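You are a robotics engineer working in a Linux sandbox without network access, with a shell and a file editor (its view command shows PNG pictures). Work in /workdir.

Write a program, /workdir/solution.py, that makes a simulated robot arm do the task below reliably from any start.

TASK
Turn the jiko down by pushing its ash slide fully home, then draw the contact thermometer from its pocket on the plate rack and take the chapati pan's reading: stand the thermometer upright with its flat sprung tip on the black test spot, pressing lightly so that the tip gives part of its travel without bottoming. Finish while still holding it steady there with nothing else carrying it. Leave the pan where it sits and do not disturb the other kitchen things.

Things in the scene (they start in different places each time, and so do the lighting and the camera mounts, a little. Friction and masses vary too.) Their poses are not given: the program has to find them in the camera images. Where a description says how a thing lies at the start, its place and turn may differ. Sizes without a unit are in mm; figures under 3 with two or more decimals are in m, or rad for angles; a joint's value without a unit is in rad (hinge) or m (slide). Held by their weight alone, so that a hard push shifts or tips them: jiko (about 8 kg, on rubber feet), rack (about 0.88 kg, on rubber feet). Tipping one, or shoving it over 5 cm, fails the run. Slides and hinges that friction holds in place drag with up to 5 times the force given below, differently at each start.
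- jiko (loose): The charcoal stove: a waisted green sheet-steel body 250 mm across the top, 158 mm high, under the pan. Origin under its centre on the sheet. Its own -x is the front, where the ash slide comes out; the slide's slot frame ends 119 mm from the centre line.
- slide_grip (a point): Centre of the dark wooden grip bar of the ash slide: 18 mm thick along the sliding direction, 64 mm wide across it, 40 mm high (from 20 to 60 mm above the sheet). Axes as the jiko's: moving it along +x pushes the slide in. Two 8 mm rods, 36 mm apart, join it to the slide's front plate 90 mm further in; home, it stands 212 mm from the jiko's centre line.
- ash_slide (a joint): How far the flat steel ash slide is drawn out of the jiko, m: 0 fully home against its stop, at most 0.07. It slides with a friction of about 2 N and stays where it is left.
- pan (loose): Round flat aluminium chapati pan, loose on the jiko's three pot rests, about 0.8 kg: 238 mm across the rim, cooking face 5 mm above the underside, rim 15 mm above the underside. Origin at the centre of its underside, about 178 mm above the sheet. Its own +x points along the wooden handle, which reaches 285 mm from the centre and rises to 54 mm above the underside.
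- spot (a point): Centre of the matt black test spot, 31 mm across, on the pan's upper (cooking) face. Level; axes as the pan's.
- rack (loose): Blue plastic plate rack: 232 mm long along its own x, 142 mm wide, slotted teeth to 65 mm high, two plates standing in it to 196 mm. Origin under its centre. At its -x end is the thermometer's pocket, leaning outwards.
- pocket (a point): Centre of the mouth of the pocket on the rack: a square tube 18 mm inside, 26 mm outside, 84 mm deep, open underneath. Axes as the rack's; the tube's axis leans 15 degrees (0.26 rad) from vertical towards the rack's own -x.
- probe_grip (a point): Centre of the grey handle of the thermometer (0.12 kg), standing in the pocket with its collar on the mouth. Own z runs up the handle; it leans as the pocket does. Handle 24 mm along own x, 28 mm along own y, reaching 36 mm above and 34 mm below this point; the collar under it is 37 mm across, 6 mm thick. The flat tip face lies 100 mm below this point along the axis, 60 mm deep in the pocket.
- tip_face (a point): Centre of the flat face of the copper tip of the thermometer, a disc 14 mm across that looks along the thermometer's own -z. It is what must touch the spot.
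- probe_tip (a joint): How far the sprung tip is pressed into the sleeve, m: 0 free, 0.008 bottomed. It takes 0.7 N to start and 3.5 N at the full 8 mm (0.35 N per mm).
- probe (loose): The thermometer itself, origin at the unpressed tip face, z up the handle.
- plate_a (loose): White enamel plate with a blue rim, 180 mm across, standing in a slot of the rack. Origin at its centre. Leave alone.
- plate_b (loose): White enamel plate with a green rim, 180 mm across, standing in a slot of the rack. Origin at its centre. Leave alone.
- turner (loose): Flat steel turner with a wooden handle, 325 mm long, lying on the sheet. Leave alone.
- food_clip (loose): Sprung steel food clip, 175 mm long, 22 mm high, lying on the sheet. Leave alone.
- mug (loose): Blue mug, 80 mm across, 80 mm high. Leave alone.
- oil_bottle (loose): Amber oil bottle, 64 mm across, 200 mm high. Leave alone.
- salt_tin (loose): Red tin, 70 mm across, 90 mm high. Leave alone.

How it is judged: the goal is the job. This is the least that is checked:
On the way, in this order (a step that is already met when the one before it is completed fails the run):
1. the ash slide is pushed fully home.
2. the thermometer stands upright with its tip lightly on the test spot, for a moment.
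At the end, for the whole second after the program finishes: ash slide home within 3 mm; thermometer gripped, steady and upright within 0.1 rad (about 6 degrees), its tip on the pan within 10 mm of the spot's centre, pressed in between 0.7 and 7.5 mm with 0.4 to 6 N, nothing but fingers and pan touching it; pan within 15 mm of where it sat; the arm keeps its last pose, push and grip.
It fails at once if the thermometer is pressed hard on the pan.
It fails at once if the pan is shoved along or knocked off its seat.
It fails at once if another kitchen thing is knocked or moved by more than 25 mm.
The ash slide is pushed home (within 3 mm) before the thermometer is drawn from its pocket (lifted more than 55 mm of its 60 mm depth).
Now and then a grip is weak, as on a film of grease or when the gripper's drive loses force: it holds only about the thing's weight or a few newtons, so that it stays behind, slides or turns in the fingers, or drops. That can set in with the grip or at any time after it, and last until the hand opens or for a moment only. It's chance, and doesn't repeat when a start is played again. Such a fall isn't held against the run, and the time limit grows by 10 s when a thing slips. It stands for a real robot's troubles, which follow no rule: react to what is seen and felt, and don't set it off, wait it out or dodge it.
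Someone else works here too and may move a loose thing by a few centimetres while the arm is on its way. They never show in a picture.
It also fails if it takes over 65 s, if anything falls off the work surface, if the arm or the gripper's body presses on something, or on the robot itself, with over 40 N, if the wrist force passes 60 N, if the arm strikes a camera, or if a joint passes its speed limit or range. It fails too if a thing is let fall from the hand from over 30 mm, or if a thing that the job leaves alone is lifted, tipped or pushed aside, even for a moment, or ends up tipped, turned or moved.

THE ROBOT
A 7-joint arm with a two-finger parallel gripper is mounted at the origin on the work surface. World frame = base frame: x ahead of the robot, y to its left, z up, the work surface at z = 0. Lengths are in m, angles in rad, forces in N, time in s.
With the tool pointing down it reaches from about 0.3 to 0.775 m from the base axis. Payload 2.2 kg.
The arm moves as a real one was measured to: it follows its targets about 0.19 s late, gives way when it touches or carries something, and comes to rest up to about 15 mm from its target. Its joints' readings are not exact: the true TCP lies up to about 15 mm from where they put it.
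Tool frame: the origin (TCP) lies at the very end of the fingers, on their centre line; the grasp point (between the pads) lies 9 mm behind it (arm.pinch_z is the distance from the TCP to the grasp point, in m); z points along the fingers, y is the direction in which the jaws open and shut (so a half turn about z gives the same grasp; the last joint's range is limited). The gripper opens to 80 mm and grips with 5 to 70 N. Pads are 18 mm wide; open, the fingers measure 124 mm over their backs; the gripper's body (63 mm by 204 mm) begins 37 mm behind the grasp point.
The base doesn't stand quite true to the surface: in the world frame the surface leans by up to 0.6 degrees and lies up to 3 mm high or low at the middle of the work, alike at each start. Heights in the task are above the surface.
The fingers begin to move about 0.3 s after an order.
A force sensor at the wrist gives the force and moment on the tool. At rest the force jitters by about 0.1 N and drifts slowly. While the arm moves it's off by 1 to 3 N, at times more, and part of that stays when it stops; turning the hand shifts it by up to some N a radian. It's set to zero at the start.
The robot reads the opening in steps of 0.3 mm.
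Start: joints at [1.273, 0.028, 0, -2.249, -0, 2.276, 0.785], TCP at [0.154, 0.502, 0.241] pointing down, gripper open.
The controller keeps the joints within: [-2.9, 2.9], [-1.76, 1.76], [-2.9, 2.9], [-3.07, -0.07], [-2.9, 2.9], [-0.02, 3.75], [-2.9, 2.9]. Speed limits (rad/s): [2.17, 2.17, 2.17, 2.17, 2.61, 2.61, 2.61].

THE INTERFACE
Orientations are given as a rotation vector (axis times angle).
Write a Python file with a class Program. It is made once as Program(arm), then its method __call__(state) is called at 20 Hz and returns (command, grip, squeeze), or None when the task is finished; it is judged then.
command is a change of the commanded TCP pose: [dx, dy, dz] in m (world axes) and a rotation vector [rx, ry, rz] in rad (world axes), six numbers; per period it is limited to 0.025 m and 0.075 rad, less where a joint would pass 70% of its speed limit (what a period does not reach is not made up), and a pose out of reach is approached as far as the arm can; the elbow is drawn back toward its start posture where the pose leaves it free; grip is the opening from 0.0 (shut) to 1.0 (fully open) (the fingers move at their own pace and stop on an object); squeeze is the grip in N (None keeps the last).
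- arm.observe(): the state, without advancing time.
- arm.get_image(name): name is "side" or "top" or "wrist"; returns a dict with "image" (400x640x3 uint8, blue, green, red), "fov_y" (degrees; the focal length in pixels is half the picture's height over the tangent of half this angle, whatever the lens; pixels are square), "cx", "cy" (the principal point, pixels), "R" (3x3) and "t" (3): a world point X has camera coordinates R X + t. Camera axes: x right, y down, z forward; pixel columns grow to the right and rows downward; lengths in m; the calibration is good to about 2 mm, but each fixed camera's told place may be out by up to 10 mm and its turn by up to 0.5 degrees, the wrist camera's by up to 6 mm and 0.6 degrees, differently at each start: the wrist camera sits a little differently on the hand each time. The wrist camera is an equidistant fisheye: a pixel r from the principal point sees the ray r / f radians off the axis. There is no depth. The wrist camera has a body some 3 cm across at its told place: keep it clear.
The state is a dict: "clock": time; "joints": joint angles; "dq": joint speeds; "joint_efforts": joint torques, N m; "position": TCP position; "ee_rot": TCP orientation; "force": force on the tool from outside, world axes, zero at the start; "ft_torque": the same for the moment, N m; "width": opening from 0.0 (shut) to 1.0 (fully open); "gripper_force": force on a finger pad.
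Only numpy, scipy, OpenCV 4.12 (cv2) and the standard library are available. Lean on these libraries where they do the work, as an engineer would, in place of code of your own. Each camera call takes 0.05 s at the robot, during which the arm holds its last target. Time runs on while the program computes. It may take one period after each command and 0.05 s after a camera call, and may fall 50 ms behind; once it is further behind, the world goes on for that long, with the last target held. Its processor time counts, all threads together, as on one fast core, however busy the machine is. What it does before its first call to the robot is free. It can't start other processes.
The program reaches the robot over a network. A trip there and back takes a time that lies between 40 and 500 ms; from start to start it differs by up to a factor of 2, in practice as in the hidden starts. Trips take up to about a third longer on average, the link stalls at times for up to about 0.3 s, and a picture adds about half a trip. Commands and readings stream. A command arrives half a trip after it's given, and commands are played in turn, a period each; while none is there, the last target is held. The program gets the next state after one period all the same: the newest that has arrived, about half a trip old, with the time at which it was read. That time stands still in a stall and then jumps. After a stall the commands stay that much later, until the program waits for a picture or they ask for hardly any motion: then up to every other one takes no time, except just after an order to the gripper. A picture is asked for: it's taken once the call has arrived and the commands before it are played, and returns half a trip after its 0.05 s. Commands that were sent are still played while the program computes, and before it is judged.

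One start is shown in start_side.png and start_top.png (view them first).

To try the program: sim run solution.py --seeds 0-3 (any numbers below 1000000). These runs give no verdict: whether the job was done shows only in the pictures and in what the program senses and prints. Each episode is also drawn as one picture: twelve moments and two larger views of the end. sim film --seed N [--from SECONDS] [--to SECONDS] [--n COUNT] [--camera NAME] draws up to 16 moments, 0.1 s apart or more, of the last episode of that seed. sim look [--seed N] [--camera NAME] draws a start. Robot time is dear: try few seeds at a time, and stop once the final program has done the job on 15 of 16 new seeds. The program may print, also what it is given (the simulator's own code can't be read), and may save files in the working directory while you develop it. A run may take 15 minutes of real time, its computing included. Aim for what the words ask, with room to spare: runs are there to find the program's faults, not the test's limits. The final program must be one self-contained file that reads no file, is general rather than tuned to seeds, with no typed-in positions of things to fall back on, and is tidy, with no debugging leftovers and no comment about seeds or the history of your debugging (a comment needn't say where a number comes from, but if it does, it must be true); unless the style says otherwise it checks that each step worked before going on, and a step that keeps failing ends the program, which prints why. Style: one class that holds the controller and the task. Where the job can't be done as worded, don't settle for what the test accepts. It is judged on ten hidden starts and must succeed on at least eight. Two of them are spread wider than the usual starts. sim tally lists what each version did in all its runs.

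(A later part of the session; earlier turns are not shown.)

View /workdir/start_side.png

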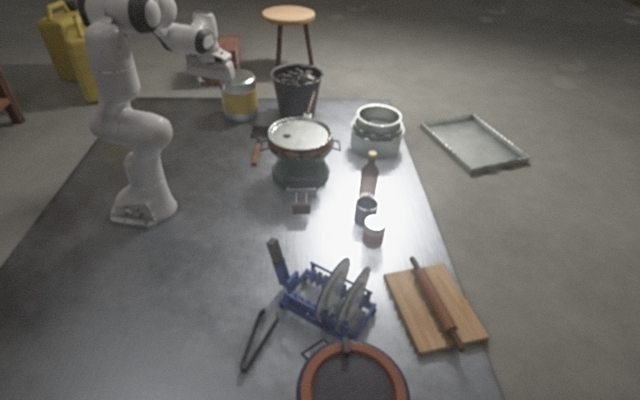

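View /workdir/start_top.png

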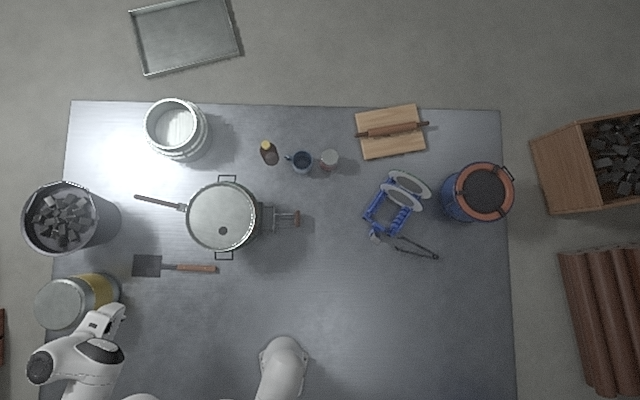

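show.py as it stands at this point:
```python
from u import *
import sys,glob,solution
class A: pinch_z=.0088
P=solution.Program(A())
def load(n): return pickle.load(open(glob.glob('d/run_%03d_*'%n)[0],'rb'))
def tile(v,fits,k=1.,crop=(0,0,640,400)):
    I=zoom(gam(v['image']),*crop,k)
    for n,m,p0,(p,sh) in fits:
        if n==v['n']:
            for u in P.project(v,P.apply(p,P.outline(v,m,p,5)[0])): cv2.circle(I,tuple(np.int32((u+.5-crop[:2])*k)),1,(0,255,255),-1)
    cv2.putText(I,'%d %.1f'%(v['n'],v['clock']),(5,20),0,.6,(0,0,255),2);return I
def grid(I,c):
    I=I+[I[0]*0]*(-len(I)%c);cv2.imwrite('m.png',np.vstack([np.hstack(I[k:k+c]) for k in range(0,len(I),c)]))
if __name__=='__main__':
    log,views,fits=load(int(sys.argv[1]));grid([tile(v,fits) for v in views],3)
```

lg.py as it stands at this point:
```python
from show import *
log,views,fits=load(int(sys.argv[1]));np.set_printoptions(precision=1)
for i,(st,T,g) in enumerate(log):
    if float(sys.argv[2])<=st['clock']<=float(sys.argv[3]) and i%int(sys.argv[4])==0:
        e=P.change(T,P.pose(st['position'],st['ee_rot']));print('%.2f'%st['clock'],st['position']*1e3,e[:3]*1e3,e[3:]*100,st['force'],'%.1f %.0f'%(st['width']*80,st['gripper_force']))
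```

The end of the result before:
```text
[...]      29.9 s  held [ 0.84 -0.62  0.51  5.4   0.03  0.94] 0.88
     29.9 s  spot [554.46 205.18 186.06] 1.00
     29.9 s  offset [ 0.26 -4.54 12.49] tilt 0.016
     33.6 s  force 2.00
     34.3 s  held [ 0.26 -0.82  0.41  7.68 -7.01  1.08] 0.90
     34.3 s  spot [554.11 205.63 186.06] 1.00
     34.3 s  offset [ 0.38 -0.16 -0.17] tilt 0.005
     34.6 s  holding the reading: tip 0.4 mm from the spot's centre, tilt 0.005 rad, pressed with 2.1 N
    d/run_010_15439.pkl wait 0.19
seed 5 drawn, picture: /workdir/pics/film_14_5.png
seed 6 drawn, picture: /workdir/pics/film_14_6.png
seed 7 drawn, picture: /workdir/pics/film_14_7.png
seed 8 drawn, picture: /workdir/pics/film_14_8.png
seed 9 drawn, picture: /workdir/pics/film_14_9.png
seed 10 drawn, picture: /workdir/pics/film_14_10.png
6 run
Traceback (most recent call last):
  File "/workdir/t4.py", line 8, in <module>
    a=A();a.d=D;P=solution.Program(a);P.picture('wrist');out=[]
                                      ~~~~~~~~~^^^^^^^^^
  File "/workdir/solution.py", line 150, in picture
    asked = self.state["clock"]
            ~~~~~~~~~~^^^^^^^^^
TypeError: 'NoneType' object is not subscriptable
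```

```bash
cd /workdir; python3 -c "
from show import *
P.state={'clock':0}
I=[]
for n,idx in ((5,[5,6]),(8,[10,11])):
    log,views,fits=load(n);I+=[tile(views[i],fits) for i in idx]
log,views,fits=load(3);v=views[0];I.append(tile(v,[(0,P.pad_model,0,(P.shifted(v['tcp'],-v['tcp'][:3,:3]@[.00755,.0052,-.006]),1))]))
grid(I,3)"; python3 lg.py 8 13.3 28.3 6
```

View /workdir/m.png

```text
13.73 [486.8 -50.8 132.5] [  6.3  -1.  -36.2] [-1.2 -1.3  1.5] [-0.1 -0.4 -1.4] 0.5 0
14.03 [491.3 -47.1 183.9] [ 10.8   2.7 -71.4] [-1.4  0.8  1.5] [-0.1 -0.2 -0.9] 0.5 0
14.33 [492.  -46.8 277.8] [11.5  3.4 -2.2] [ 0.6 -0.3  1.4] [-0.5  0.3  1.2] 0.5 0
14.59 [486.8 -48.4 310.4] [ 8.   7.9 30.4] [-1.2 -3.7 12.5] [-0.4  0.4  1. ] 0.5 0
14.93 [483.9 -52.9 310.5] [ 8.4 15.5 30.5] [-5.3 -5.4 31.2] [-0.3  0.1  0.3] 25.1 0
15.22 [478.8 -57.5 308.1] [ 7.7 27.3 28.1] [-9.2 -5.9 51.3] [0.2 0.6 0. ] 54.1 0
15.53 [472.8 -71.4 308.1] [ 6.9 32.4 28.1] [-12.4  -3.2  62. ] [-0.3 -0.1  0.1] 79.5 0
15.83 [468.2 -89.3 308.1] [ 7.8 34.6 28.1] [-13.7   1.3  67.7] [ 0.1 -0.8 -0.1] 80.0 0
16.13 [ 463.7 -109.6  307.8] [ 8.6 33.9 27.8] [-12.2   5.7  68.1] [-0.2 -0.5  1. ] 80.0 0
16.43 [ 459.  -130.4  307.4] [ 8.7 30.5 27.4] [-8.7  8.2 63.1] [ 0.9 -0.4  0.1] 80.0 0
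16.73 [ 453.  -149.6  307.6] [ 6.3 25.  27.6] [-4.5  9.1 52.8] [ 0.8 -1.3 -0.1] 80.0 0
17.02 [ 448.  -164.4  308. ] [ 3.5 18.5 28. ] [-0.9  8.1 37.6] [-0.3 -2.2 -0.1] 80.0 0
17.33 [ 446.2 -175.   309.6] [ 2.2  9.5 34.2] [ 1.1  3.9 16.2] [-0.3 -0.9 -0.2] 80.0 0
17.63 [ 444.9 -181.   310.3] [ 1.   3.5 43.5] [1.1 1.6 3.7] [-0.3 -1.3 -0. ] 80.0 0
17.93 [ 444.2 -181.5  301.9] [ 0.3  3.1 35. ] [0.9 1.  1.6] [-0.1 -1.7  0. ] 80.0 0
18.51 [ 444.3 -181.5  296. ] [ 2.7  0.2 67.9] [1.2 1.2 1.1] [-0.1 -1.3  1.2] 80.0 0
18.81 [ 442.1 -179.4  261.2] [ 2.9 -0.5 71.9] [0.4 0.4 1.1] [ 0.2 -1.2  1.3] 80.0 0
19.11 [ 438.4 -176.3  217.9] [-0.8  2.6 28.6] [0.7 1.5 1.2] [ 0.1 -1.9 -0.2] 80.0 0
19.64 [ 438.7 -176.4  215.9] [-1.2  3.4 33.7] [0.8 1.8 1.3] [ 0.2 -1.1  0.5] 80.0 0
19.94 [ 440.3 -178.   213.4] [-3.8  6.5 69.4] [0.5 1.9 1.9] [-0.1 -1.2  1. ] 80.0 0
20.15 [ 441.7 -181.4  192. ] [-5.7  6.8 78.3] [-0.2  1.7  2.1] [ 0.1 -0.8  1.3] 80.0 0
20.54 [ 442.1 -182.1  150.3] [-5.4  6.2 37.4] [-0.   1.9  1.4] [-0.2 -1.6  0.8] 80.0 0
21.15 [ 443.3 -186.9  142.4] [-6.6 -1.2 31. ] [-0.9  1.8 -0.7] [-0.1 -1.5  0.3] 80.0 0
21.45 [ 445.6 -184.   142. ] [-5.2  0.7 31.1] [-0.9  1.3 -0.5] [-0.2 -1.2  0.6] 80.0 0
21.89 [ 446.6 -182.7  140.7] [-4.1  2.  29.8] [-0.8  1.3 -0.1] [ 0.  -1.5  0.4] 80.0 0
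22.19 [ 446.7 -182.8  140.7] [-4.1  1.9 29.8] [-0.8  1.3 -0.1] [-0.1 -1.2  0.6] 80.0 0
22.49 [ 446.7 -182.8  140.8] [-4.1  1.9 29.8] [-0.9  1.3 -0.1] [-0.  -1.2  0.4] 55.3 0
22.78 [ 446.7 -182.9  140.8] [-4.   1.8 29.9] [-1.   1.3 -0.1] [-0.5 -1.   0.6] 27.7 40
23.09 [ 446.7 -182.8  140.8] [-3.2  0.6 24.5] [-1.   1.3 -0. ] [-0.7 -1.2  0.9] 27.7 40
23.39 [ 447.3 -182.   141. ] [ 0.4 -2.9  5.8] [-0.9  1.2  0. ] [-0.4 -1.3 -0.8] 27.7 40
23.69 [ 448.4 -181.8  150.2] [ 3.6 -5.9  1.2] [-0.5  0.8 -0.1] [-2.6 -2.4 -2.3] 27.7 40
23.99 [ 446.2 -178.8  164.7] [ 1.5 -3.  15.3] [-0.7  0.8 -0.1] [-2.4 -1.2 -2.1] 27.7 40
24.44 [ 445.5 -178.1  167.6] [ 1.2 -2.9 15.2] [-0.8  0.5 -0.1] [-2.1 -1.9 -1.9] 27.7 40
24.74 [ 445.3 -177.8  169.9] [  5.6  -9.4 -11.7] [-0.6  0.6 -0.2] [-2.3 -1.8 -2.3] 27.7 40
25.04 [ 442.8 -173.1  195.2] [ 6.4 -9.5 -7.3] [-0.7  1.7 -0.5] [-3.  -1.3 -2.3] 27.7 40
25.34 [ 444.4 -167.1  226. ] [  8.   -3.5 -21.9] [-1.5 -0.6  0. ] [ 0.4 -1.4 -0.4] 27.7 40
25.63 [ 441.  -167.4  261.1] [  4.6  -3.8 -57. ] [-1.3  0.6 -0.3] [-0.9 -2.1 -2.5] 27.7 40
25.94 [ 441.2 -167.8  339.1] [  4.1 -13.    7.6] [-2.7 -0.7 -4. ] [ 0.1 -1.4  0.8] 27.7 40
26.24 [ 440.5 -160.6  357.5] [ -1.8 -65.3  25.9] [ -5.6  -4.9 -24.8] [ 0.2 -1.9 -0.6] 27.7 40
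26.54 [ 448.  -120.   354.2] [  -2.3 -115.8   22.6] [ -6.1  -8.6 -44.7] [-0.1 -2.4 -0.6] 27.7 40
26.84 [452.8 -31.6 352.2] [  -5.7 -120.9   20.6] [ -3.3 -11.  -49. ] [-0.5 -1.7  0. ] 27.7 40
27.13 [452.2  60.9 357.7] [-12.  -95.1  26.1] [ -0.2 -10.6 -39.2] [ 1.   0.3 -0.8] 27.7 40
27.44 [458.5 138.8 357.9] [ -7.1 -32.5  26.3] [ -0.4  -5.9 -14. ] [ 0.3  0.2 -1.3] 27.7 40
27.74 [465.7 170.5 355.1] [ 0.1 -0.9 23.5] [-0.9 -2.9 -1.7] [-0.1  0.1 -1.2] 27.7 40
28.27 [467.6 170.6 355.1] [-1.9  2.2 43.9] [-1.  -3.7  0.2] [ 0.1 -0.3 -0.8] 27.7 40
```

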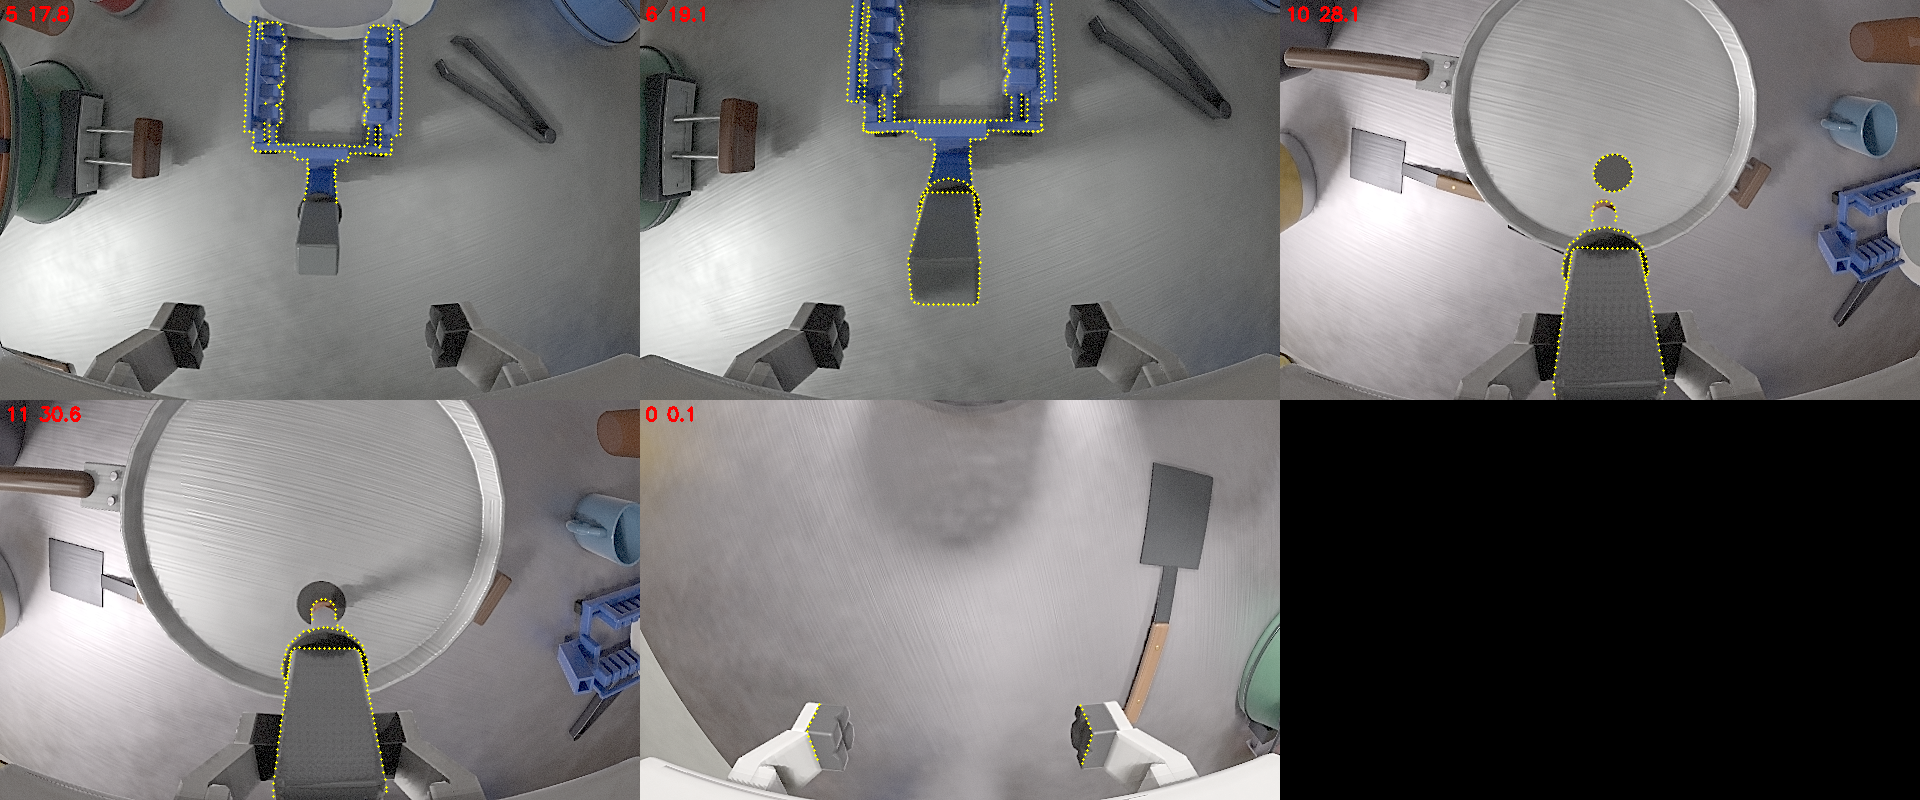

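```bash
cd /workdir; python3 - <<'E'
from show import *
np.set_printoptions(precision=2)
log,views,fits=load(8)
for st,T,g in log:
    if 11.4<st['clock']<14.7: print('%.2f'%st['clock'],st['position']*1e3,T[:3,3]*1e3,st['joints'],st['dq'])
for n in range(11):
    log,views,fits=load(n);dq=np.array([l[0]['dq'] for l in log]);q=np.array([l[0]['joints'] for l in log]);i=np.unravel_index(abs(dq).argmax(),dq.shape);print(n,log[i[0]][0]['clock'],i[1],dq[i],q.min(0),q.max(0))
E
```

```text
11.45 [486.59 -34.44  37.28] [486.92   5.08  13.59] [ 0.15  0.45 -0.1  -2.59  0.38  3.4  -1.16] [ 0.03 -0.   -0.04 -0.01 -0.09 -0.    0.09]
11.50 [486.58 -34.43  37.27] [486.74   3.54  13.59] [ 0.15  0.45 -0.1  -2.59  0.38  3.4  -1.15] [ 0.03  0.   -0.05 -0.01 -0.09  0.    0.08]
11.55 [486.57 -34.43  37.26] [486.26  -0.63  13.59] [ 0.15  0.45 -0.1  -2.59  0.37  3.4  -1.15] [ 0.03  0.   -0.05 -0.01 -0.09  0.    0.08]
11.60 [486.56 -34.43  37.24] [485.55  -6.77  13.59] [ 0.16  0.45 -0.11 -2.59  0.37  3.4  -1.15] [ 0.03 -0.   -0.04 -0.01 -0.09 -0.    0.08]
11.65 [486.54 -34.43  37.23] [484.68 -14.23  13.59] [ 0.16  0.45 -0.11 -2.59  0.36  3.4  -1.14] [ 0.02  0.   -0.04 -0.01 -0.09 -0.    0.08]
11.70 [486.54 -34.42  37.22] [483.73 -22.35  13.59] [ 0.16  0.45 -0.11 -2.59  0.36  3.4  -1.14] [ 0.02 -0.   -0.04 -0.01 -0.09 -0.    0.08]
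11.75 [486.52 -34.43  37.2 ] [482.79 -30.47  13.59] [ 0.16  0.45 -0.11 -2.59  0.35  3.4  -1.14] [ 0.01  0.   -0.03 -0.01 -0.1  -0.    0.08]
11.79 [486.5  -34.48  37.19] [481.92 -37.93  13.59] [ 0.16  0.45 -0.11 -2.59  0.35  3.4  -1.13] [-0.   -0.   -0.03 -0.01 -0.13  0.    0.08]
11.84 [486.46 -34.56  37.18] [481.21 -44.07  13.59] [ 0.16  0.45 -0.11 -2.59  0.34  3.4  -1.13] [-0.02 -0.01 -0.03 -0.01 -0.18  0.    0.09]
11.89 [486.45 -34.82  37.17] [480.72 -48.24  13.59] [ 0.16  0.45 -0.11 -2.59  0.33  3.4  -1.12] [-0.09 -0.01  0.01 -0.02 -0.28 -0.    0.09]
11.95 [486.45 -35.15  37.12] [480.55 -49.78  13.59] [ 0.15  0.45 -0.11 -2.6   0.31  3.4  -1.12] [-0.2  -0.02  0.08 -0.02 -0.38 -0.    0.11]
12.00 [486.48 -35.45  37.04] [480.55 -49.78  13.59] [ 0.13  0.44 -0.11 -2.6   0.29  3.4  -1.11] [-0.32 -0.03  0.17 -0.02 -0.43 -0.    0.1 ]
12.05 [486.55 -35.84  36.93] [480.55 -49.78  13.59] [ 0.12  0.44 -0.1  -2.6   0.27  3.4  -1.11] [-0.42 -0.03  0.24 -0.02 -0.45  0.    0.09]
12.10 [486.66 -36.57  36.81] [480.55 -49.78  13.59] [ 0.09  0.44 -0.08 -2.6   0.25  3.4  -1.1 ] [-0.46 -0.02  0.25 -0.01 -0.44 -0.    0.06]
12.15 [486.7  -38.44  36.71] [480.55 -49.78  15.36] [ 0.07  0.44 -0.07 -2.6   0.23  3.4  -1.1 ] [-0.47 -0.02  0.21 -0.01 -0.39 -0.    0.03]
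12.19 [486.61 -41.1   36.64] [480.55 -49.78  20.25] [ 0.05  0.44 -0.06 -2.6   0.21  3.4  -1.1 ] [-0.44 -0.01  0.16 -0.01 -0.33  0.   -0.  ]
12.22 [486.47 -43.68  36.63] [480.55 -49.78  27.65] [ 0.04  0.44 -0.06 -2.6   0.2   3.4  -1.1 ] [-0.4  -0.01  0.13 -0.01 -0.29  0.   -0.  ]
12.22 [486.47 -43.68  36.63] [480.55 -49.78  36.92] [ 0.04  0.44 -0.06 -2.6   0.2   3.4  -1.1 ] [-0.4  -0.01  0.13 -0.01 -0.29  0.   -0.  ]
12.22 [486.47 -43.68  36.63] [480.55 -49.78  47.44] [ 0.04  0.44 -0.06 -2.6   0.2   3.4  -1.1 ] [-0.4  -0.01  0.13 -0.01 -0.29  0.   -0.  ]
12.40 [485.83 -53.72  36.85] [480.55 -49.78  58.59] [-0.    0.44 -0.05 -2.6   0.17  3.4  -1.1 ] [-0.07 -0.01  0.01 -0.01 -0.08 -0.    0.  ]
12.45 [485.9  -54.22  37.23] [480.55 -49.78  69.73] [-0.01  0.44 -0.05 -2.6   0.17  3.4  -1.1 ] [-0.01 -0.04  0.   -0.01 -0.03 -0.   -0.  ]
12.50 [486.25 -53.96  38.29] [480.55 -49.78  80.25] [-0.01  0.43 -0.05 -2.6   0.17  3.4  -1.1 ] [-0.   -0.07  0.01 -0.02 -0.01  0.    0.  ]
12.55 [486.96 -53.62  40.4 ] [480.55 -49.78  89.52] [-0.01  0.43 -0.05 -2.6   0.17  3.4  -1.1 ] [ 0.01 -0.14 -0.   -0.04  0.   -0.   -0.  ]
12.60 [487.94 -53.21  43.91] [480.55 -49.78  96.92] [-0.    0.42 -0.05 -2.61  0.17  3.39 -1.1 ] [ 0.05 -0.24 -0.04 -0.06 -0.   -0.12  0.  ]
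12.65 [488.91 -52.95  48.82] [480.55 -49.78 101.82] [ 0.    0.4  -0.05 -2.61  0.17  3.38 -1.1 ] [ 0.17 -0.36 -0.16 -0.07 -0.   -0.28 -0.  ]
12.70 [490.03 -53.22  55.48] [480.55 -49.78 103.59] [ 0.01  0.38 -0.07 -2.61  0.17  3.37 -1.1 ] [ 0.32 -0.48 -0.33 -0.07  0.   -0.43  0.  ]
12.74 [491.15 -53.89  62.44] [480.55 -49.78 103.59] [ 0.03  0.36 -0.08 -2.61  0.17  3.35 -1.1 ] [ 0.47 -0.57 -0.5  -0.07 -0.   -0.53  0.  ]
12.80 [492.9  -55.36  74.12] [480.55 -49.78 103.59] [ 0.06  0.33 -0.12 -2.62  0.17  3.31 -1.1 ] [ 0.73 -0.65 -0.76 -0.08 -0.   -0.61  0.  ]
12.85 [494.35 -56.79  85.43] [480.55 -49.78 103.59] [ 0.11  0.29 -0.16 -2.62  0.17  3.28 -1.1 ] [ 0.94 -0.68 -0.98 -0.08 -0.   -0.63  0.  ]
12.90 [495.59 -57.8   97.18] [480.55 -49.78 103.59] [ 0.16  0.26 -0.22 -2.63  0.17  3.25 -1.1 ] [ 1.06 -0.67 -1.1  -0.09 -0.09 -0.59  0.06]
12.95 [496.49 -57.66 108.42] [480.55 -49.78 103.59] [ 0.21  0.23 -0.27 -2.63  0.16  3.22 -1.09] [ 1.02 -0.62 -1.05 -0.11 -0.21 -0.51  0.18]
13.00 [496.77 -56.25 118.09] [480.55 -49.78 103.59] [ 0.26  0.2  -0.32 -2.64  0.15  3.2  -1.08] [ 0.81 -0.54 -0.81 -0.13 -0.22 -0.38  0.22]
13.05 [496.26 -54.08 125.37] [480.55 -49.78 103.59] [ 0.29  0.17 -0.35 -2.64  0.14  3.19 -1.07] [ 0.53 -0.42 -0.51 -0.14 -0.17 -0.24  0.17]
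13.09 [495.27 -52.27 129.43] [480.55 -49.78 103.59] [ 0.31  0.16 -0.37 -2.65  0.13  3.18 -1.07] [ 0.34 -0.31 -0.32 -0.15 -0.14 -0.14  0.14]
13.14 [493.66 -50.65 132.22] [480.55 -49.78 103.59] [ 0.32  0.15 -0.38 -2.66  0.12  3.17 -1.06] [ 0.17 -0.2  -0.17 -0.14 -0.12 -0.05  0.11]
13.20 [491.61 -49.73 133.28] [480.55 -49.78 105.35] [ 0.33  0.14 -0.39 -2.66  0.12  3.17 -1.05] [ 0.05 -0.09 -0.07 -0.1  -0.11 -0.    0.09]
13.47 [486.71 -49.14 130.63] [480.55 -49.78 110.34] [ 0.33  0.13 -0.39 -2.68  0.1   3.17 -1.03] [ 0.   -0.   -0.   -0.   -0.05  0.    0.05]
13.53 [486.69 -48.95 130.6 ] [480.55 -49.78 118.13] [ 0.33  0.13 -0.39 -2.68  0.09  3.17 -1.03] [ 0.   -0.    0.    0.   -0.03  0.    0.03]
13.58 [486.71 -48.83 130.6 ] [480.55 -49.78 128.29] [ 0.33  0.13 -0.39 -2.68  0.09  3.17 -1.03] [-0.   -0.   -0.01  0.   -0.05 -0.    0.03]
13.62 [486.74 -48.88 130.62] [480.55 -49.78 140.39] [ 0.33  0.13 -0.39 -2.68  0.09  3.17 -1.03] [ 0.01 -0.   -0.05 -0.   -0.16  0.    0.1 ]
13.68 [486.84 -49.64 131.08] [480.55 -49.78 154.  ] [ 0.33  0.13 -0.4  -2.68  0.07  3.17 -1.02] [ 0.2  -0.04 -0.33 -0.   -0.49 -0.05  0.33]
13.73 [486.85 -50.77 132.5 ] [480.55 -49.78 168.69] [ 0.35  0.13 -0.43 -2.68  0.04  3.17 -0.99] [ 0.42 -0.13 -0.63  0.   -0.87 -0.17  0.63]
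13.78 [486.92 -51.72 135.61] [480.55 -49.78 184.02] [ 0.37  0.12 -0.46 -2.68 -0.02  3.15 -0.95] [ 0.54 -0.26 -0.81  0.03 -1.25 -0.33  0.92]
13.83 [487.35 -51.88 140.9 ] [480.55 -49.78 199.57] [ 0.4   0.1  -0.5  -2.67 -0.09  3.13 -0.9 ] [ 0.48 -0.41 -0.74  0.07 -1.42 -0.52  1.09]
13.88 [488.13 -51.05 148.45] [480.55 -49.78 214.9 ] [ 0.42  0.08 -0.53 -2.67 -0.16  3.1  -0.85] [ 0.26 -0.57 -0.46  0.12 -1.33 -0.72  1.03]
13.93 [489.11 -49.67 158.2 ] [480.55 -49.78 229.59] [ 0.42  0.05 -0.55 -2.66 -0.22  3.06 -0.8 ] [ 0.03 -0.71 -0.15  0.15 -1.08 -0.88  0.83]
13.98 [490.2  -48.22 170.08] [480.55 -49.78 243.19] [ 0.42  0.01 -0.55 -2.65 -0.26  3.01 -0.77] [-0.05 -0.81  0.    0.17 -0.78 -0.99  0.58]
14.03 [491.33 -47.08 183.88] [480.55 -49.78 255.3 ] [ 0.42 -0.03 -0.55 -2.64 -0.3   2.96 -0.74] [-0.07 -0.88  0.06  0.19 -0.53 -1.06  0.36]
14.08 [492.34 -46.46 199.16] [480.55 -49.78 265.46] [ 0.42 -0.08 -0.55 -2.63 -0.32  2.91 -0.73] [-0.13 -0.91  0.16  0.21 -0.32 -1.08  0.18]
14.13 [493.06 -46.23 215.41] [480.55 -49.78 273.25] [ 0.41 -0.12 -0.54 -2.62 -0.33  2.86 -0.72] [-0.18 -0.89  0.24  0.22 -0.17 -1.06  0.05]
14.18 [493.37 -46.26 229.27] [480.55 -49.78 278.24] [ 0.4  -0.16 -0.53 -2.61 -0.33  2.81 -0.72] [-0.2  -0.87  0.27  0.22 -0.08 -1.02  0.  ]
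14.23 [493.3  -46.44 248.4 ] [480.55 -49.78 280.  ] [ 0.39 -0.21 -0.51 -2.6  -0.34  2.76 -0.72] [-0.21 -0.79  0.29  0.22 -0.01 -0.92 -0.  ]
14.28 [492.79 -46.62 263.85] [480.52 -49.89 280.  ] [ 0.38 -0.25 -0.49 -2.59 -0.34  2.71 -0.72] [-0.2  -0.71  0.29  0.2  -0.   -0.81 -0.  ]
14.33 [491.95 -46.82 277.75] [480.43 -50.22 280.  ] [ 0.37 -0.28 -0.48 -2.58 -0.34  2.67 -0.72] [-0.19 -0.61  0.27  0.16  0.   -0.67 -0.  ]
14.38 [490.88 -47.02 289.53] [480.28 -50.76 280.  ] [ 0.36 -0.31 -0.47 -2.57 -0.34  2.64 -0.72] [-0.18 -0.49  0.24  0.12 -0.   -0.51  0.  ]
14.43 [489.7  -47.17 298.66] [480.08 -51.5  280.  ] [ 0.35 -0.33 -0.46 -2.57 -0.34  2.62 -0.72] [-0.17 -0.37  0.22  0.05 -0.   -0.33  0.  ]
14.47 [488.68 -47.28 304.01] [479.83 -52.43 280.  ] [ 0.34 -0.34 -0.45 -2.57 -0.34  2.61 -0.72] [-0.17 -0.27  0.19  0.    0.   -0.2  -0.  ]
14.53 [487.62 -47.59 308.02] [479.52 -53.55 280.  ] [ 0.33 -0.35 -0.44 -2.57 -0.34  2.61 -0.72] [-0.18 -0.15  0.18 -0.   -0.   -0.12  0.  ]
14.58 [486.85 -48.31 310.22] [479.17 -54.85 280.  ] [ 0.32 -0.36 -0.43 -2.57 -0.34  2.6  -0.72] [-0.19 -0.04  0.18  0.   -0.   -0.06  0.  ]
14.59 [486.77 -48.44 310.36] [478.77 -56.33 280.  ] [ 0.32 -0.36 -0.43 -2.57 -0.34  2.6  -0.72] [-0.19 -0.02  0.18 -0.    0.   -0.05 -0.  ]
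14.59 [486.77 -48.44 310.36] [478.32 -57.97 280.  ] [ 0.32 -0.36 -0.43 -2.57 -0.34  2.6  -0.72] [-0.19 -0.02  0.18 -0.    0.   -0.05 -0.  ]
14.59 [486.77 -48.44 310.36] [477.84 -59.76 280.  ] [ 0.32 -0.36 -0.43 -2.57 -0.34  2.6  -0.72] [-0.19 -0.02  0.18 -0.    0.   -0.05 -0.  ]
14.59 [486.77 -48.44 310.36] [477.31 -61.71 280.  ] [ 0.32 -0.36 -0.43 -2.57 -0.34  2.6  -0.72] [-0.19 -0.02  0.18 -0.    0.   -0.05 -0.  ]
0 25.625 6 0.8135908275368234 [-0.84 -0.35 -0.65 -2.55 -0.08  1.97 -0.39] [ 1.27  0.7   0.5  -1.77  0.69  2.81  0.83]
1 2.9417 0 -0.6317525053688471 [-0.01 -0.4  -0.47 -2.6  -0.    2.2   0.79] [ 1.27  0.03 -0.   -2.21  0.36  2.58  1.67]
2 24.2667 3 1.1192887581087971 [-0.47 -0.52 -0.64 -2.77 -0.25  1.97 -0.81] [ 1.27  0.64  0.29 -1.65  0.24  3.01  0.95]
3 23.25 3 0.8122583369566676 [-0.69 -0.44 -0.67 -2.69 -0.06  2.05 -0.08] [ 1.27  0.6   0.36 -1.88  0.79  2.99  0.83]
4 3.4417 4 0.7970621725060871 [-0.76 -0.4  -0.74 -2.62 -0.    2.11 -0.34] [ 1.27  0.58  0.43 -2.02  0.81  2.96  0.79]
5 5.2917 4 1.7205107484886903 [-0.49 -0.56 -0.77 -2.71 -0.54  2.05 -1.6 ] [ 1.27  0.49  0.3  -1.92  0.58  3.29  0.8 ]
6 14.6333 6 1.0820788531804586 [-0.69 -0.49 -0.73 -2.71 -0.3   2.13 -0.43] [ 1.27  0.51  0.34 -2.16  0.91  2.99  1.15]
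7 3.525 6 -1.1698087844997507 [-0.41 -0.4  -0.71 -2.6  -0.43  1.97 -1.44] [ 1.27  0.55  0.23 -1.63  0.42  3.19  1.51]
8 5.3417 4 1.7856812386776566 [-0.5  -0.6  -0.73 -2.75 -0.58  2.01 -1.92] [ 1.27  0.45  0.41 -2.15  0.92  3.4   1.86]
9 14.7333 6 1.3691266823238946 [-0.39 -0.43 -0.64 -2.61 -0.64  2.15 -0.5 ] [ 1.27  0.53  0.05 -2.12  0.23  3.01  2.02]
10 15.8833 6 0.7801441915519126 [-0.59 -0.29 -0.63 -2.51 -0.15  2.08 -0.03] [ 1.27  0.62  0.33 -1.94  0.73  2.92  1.03]
```

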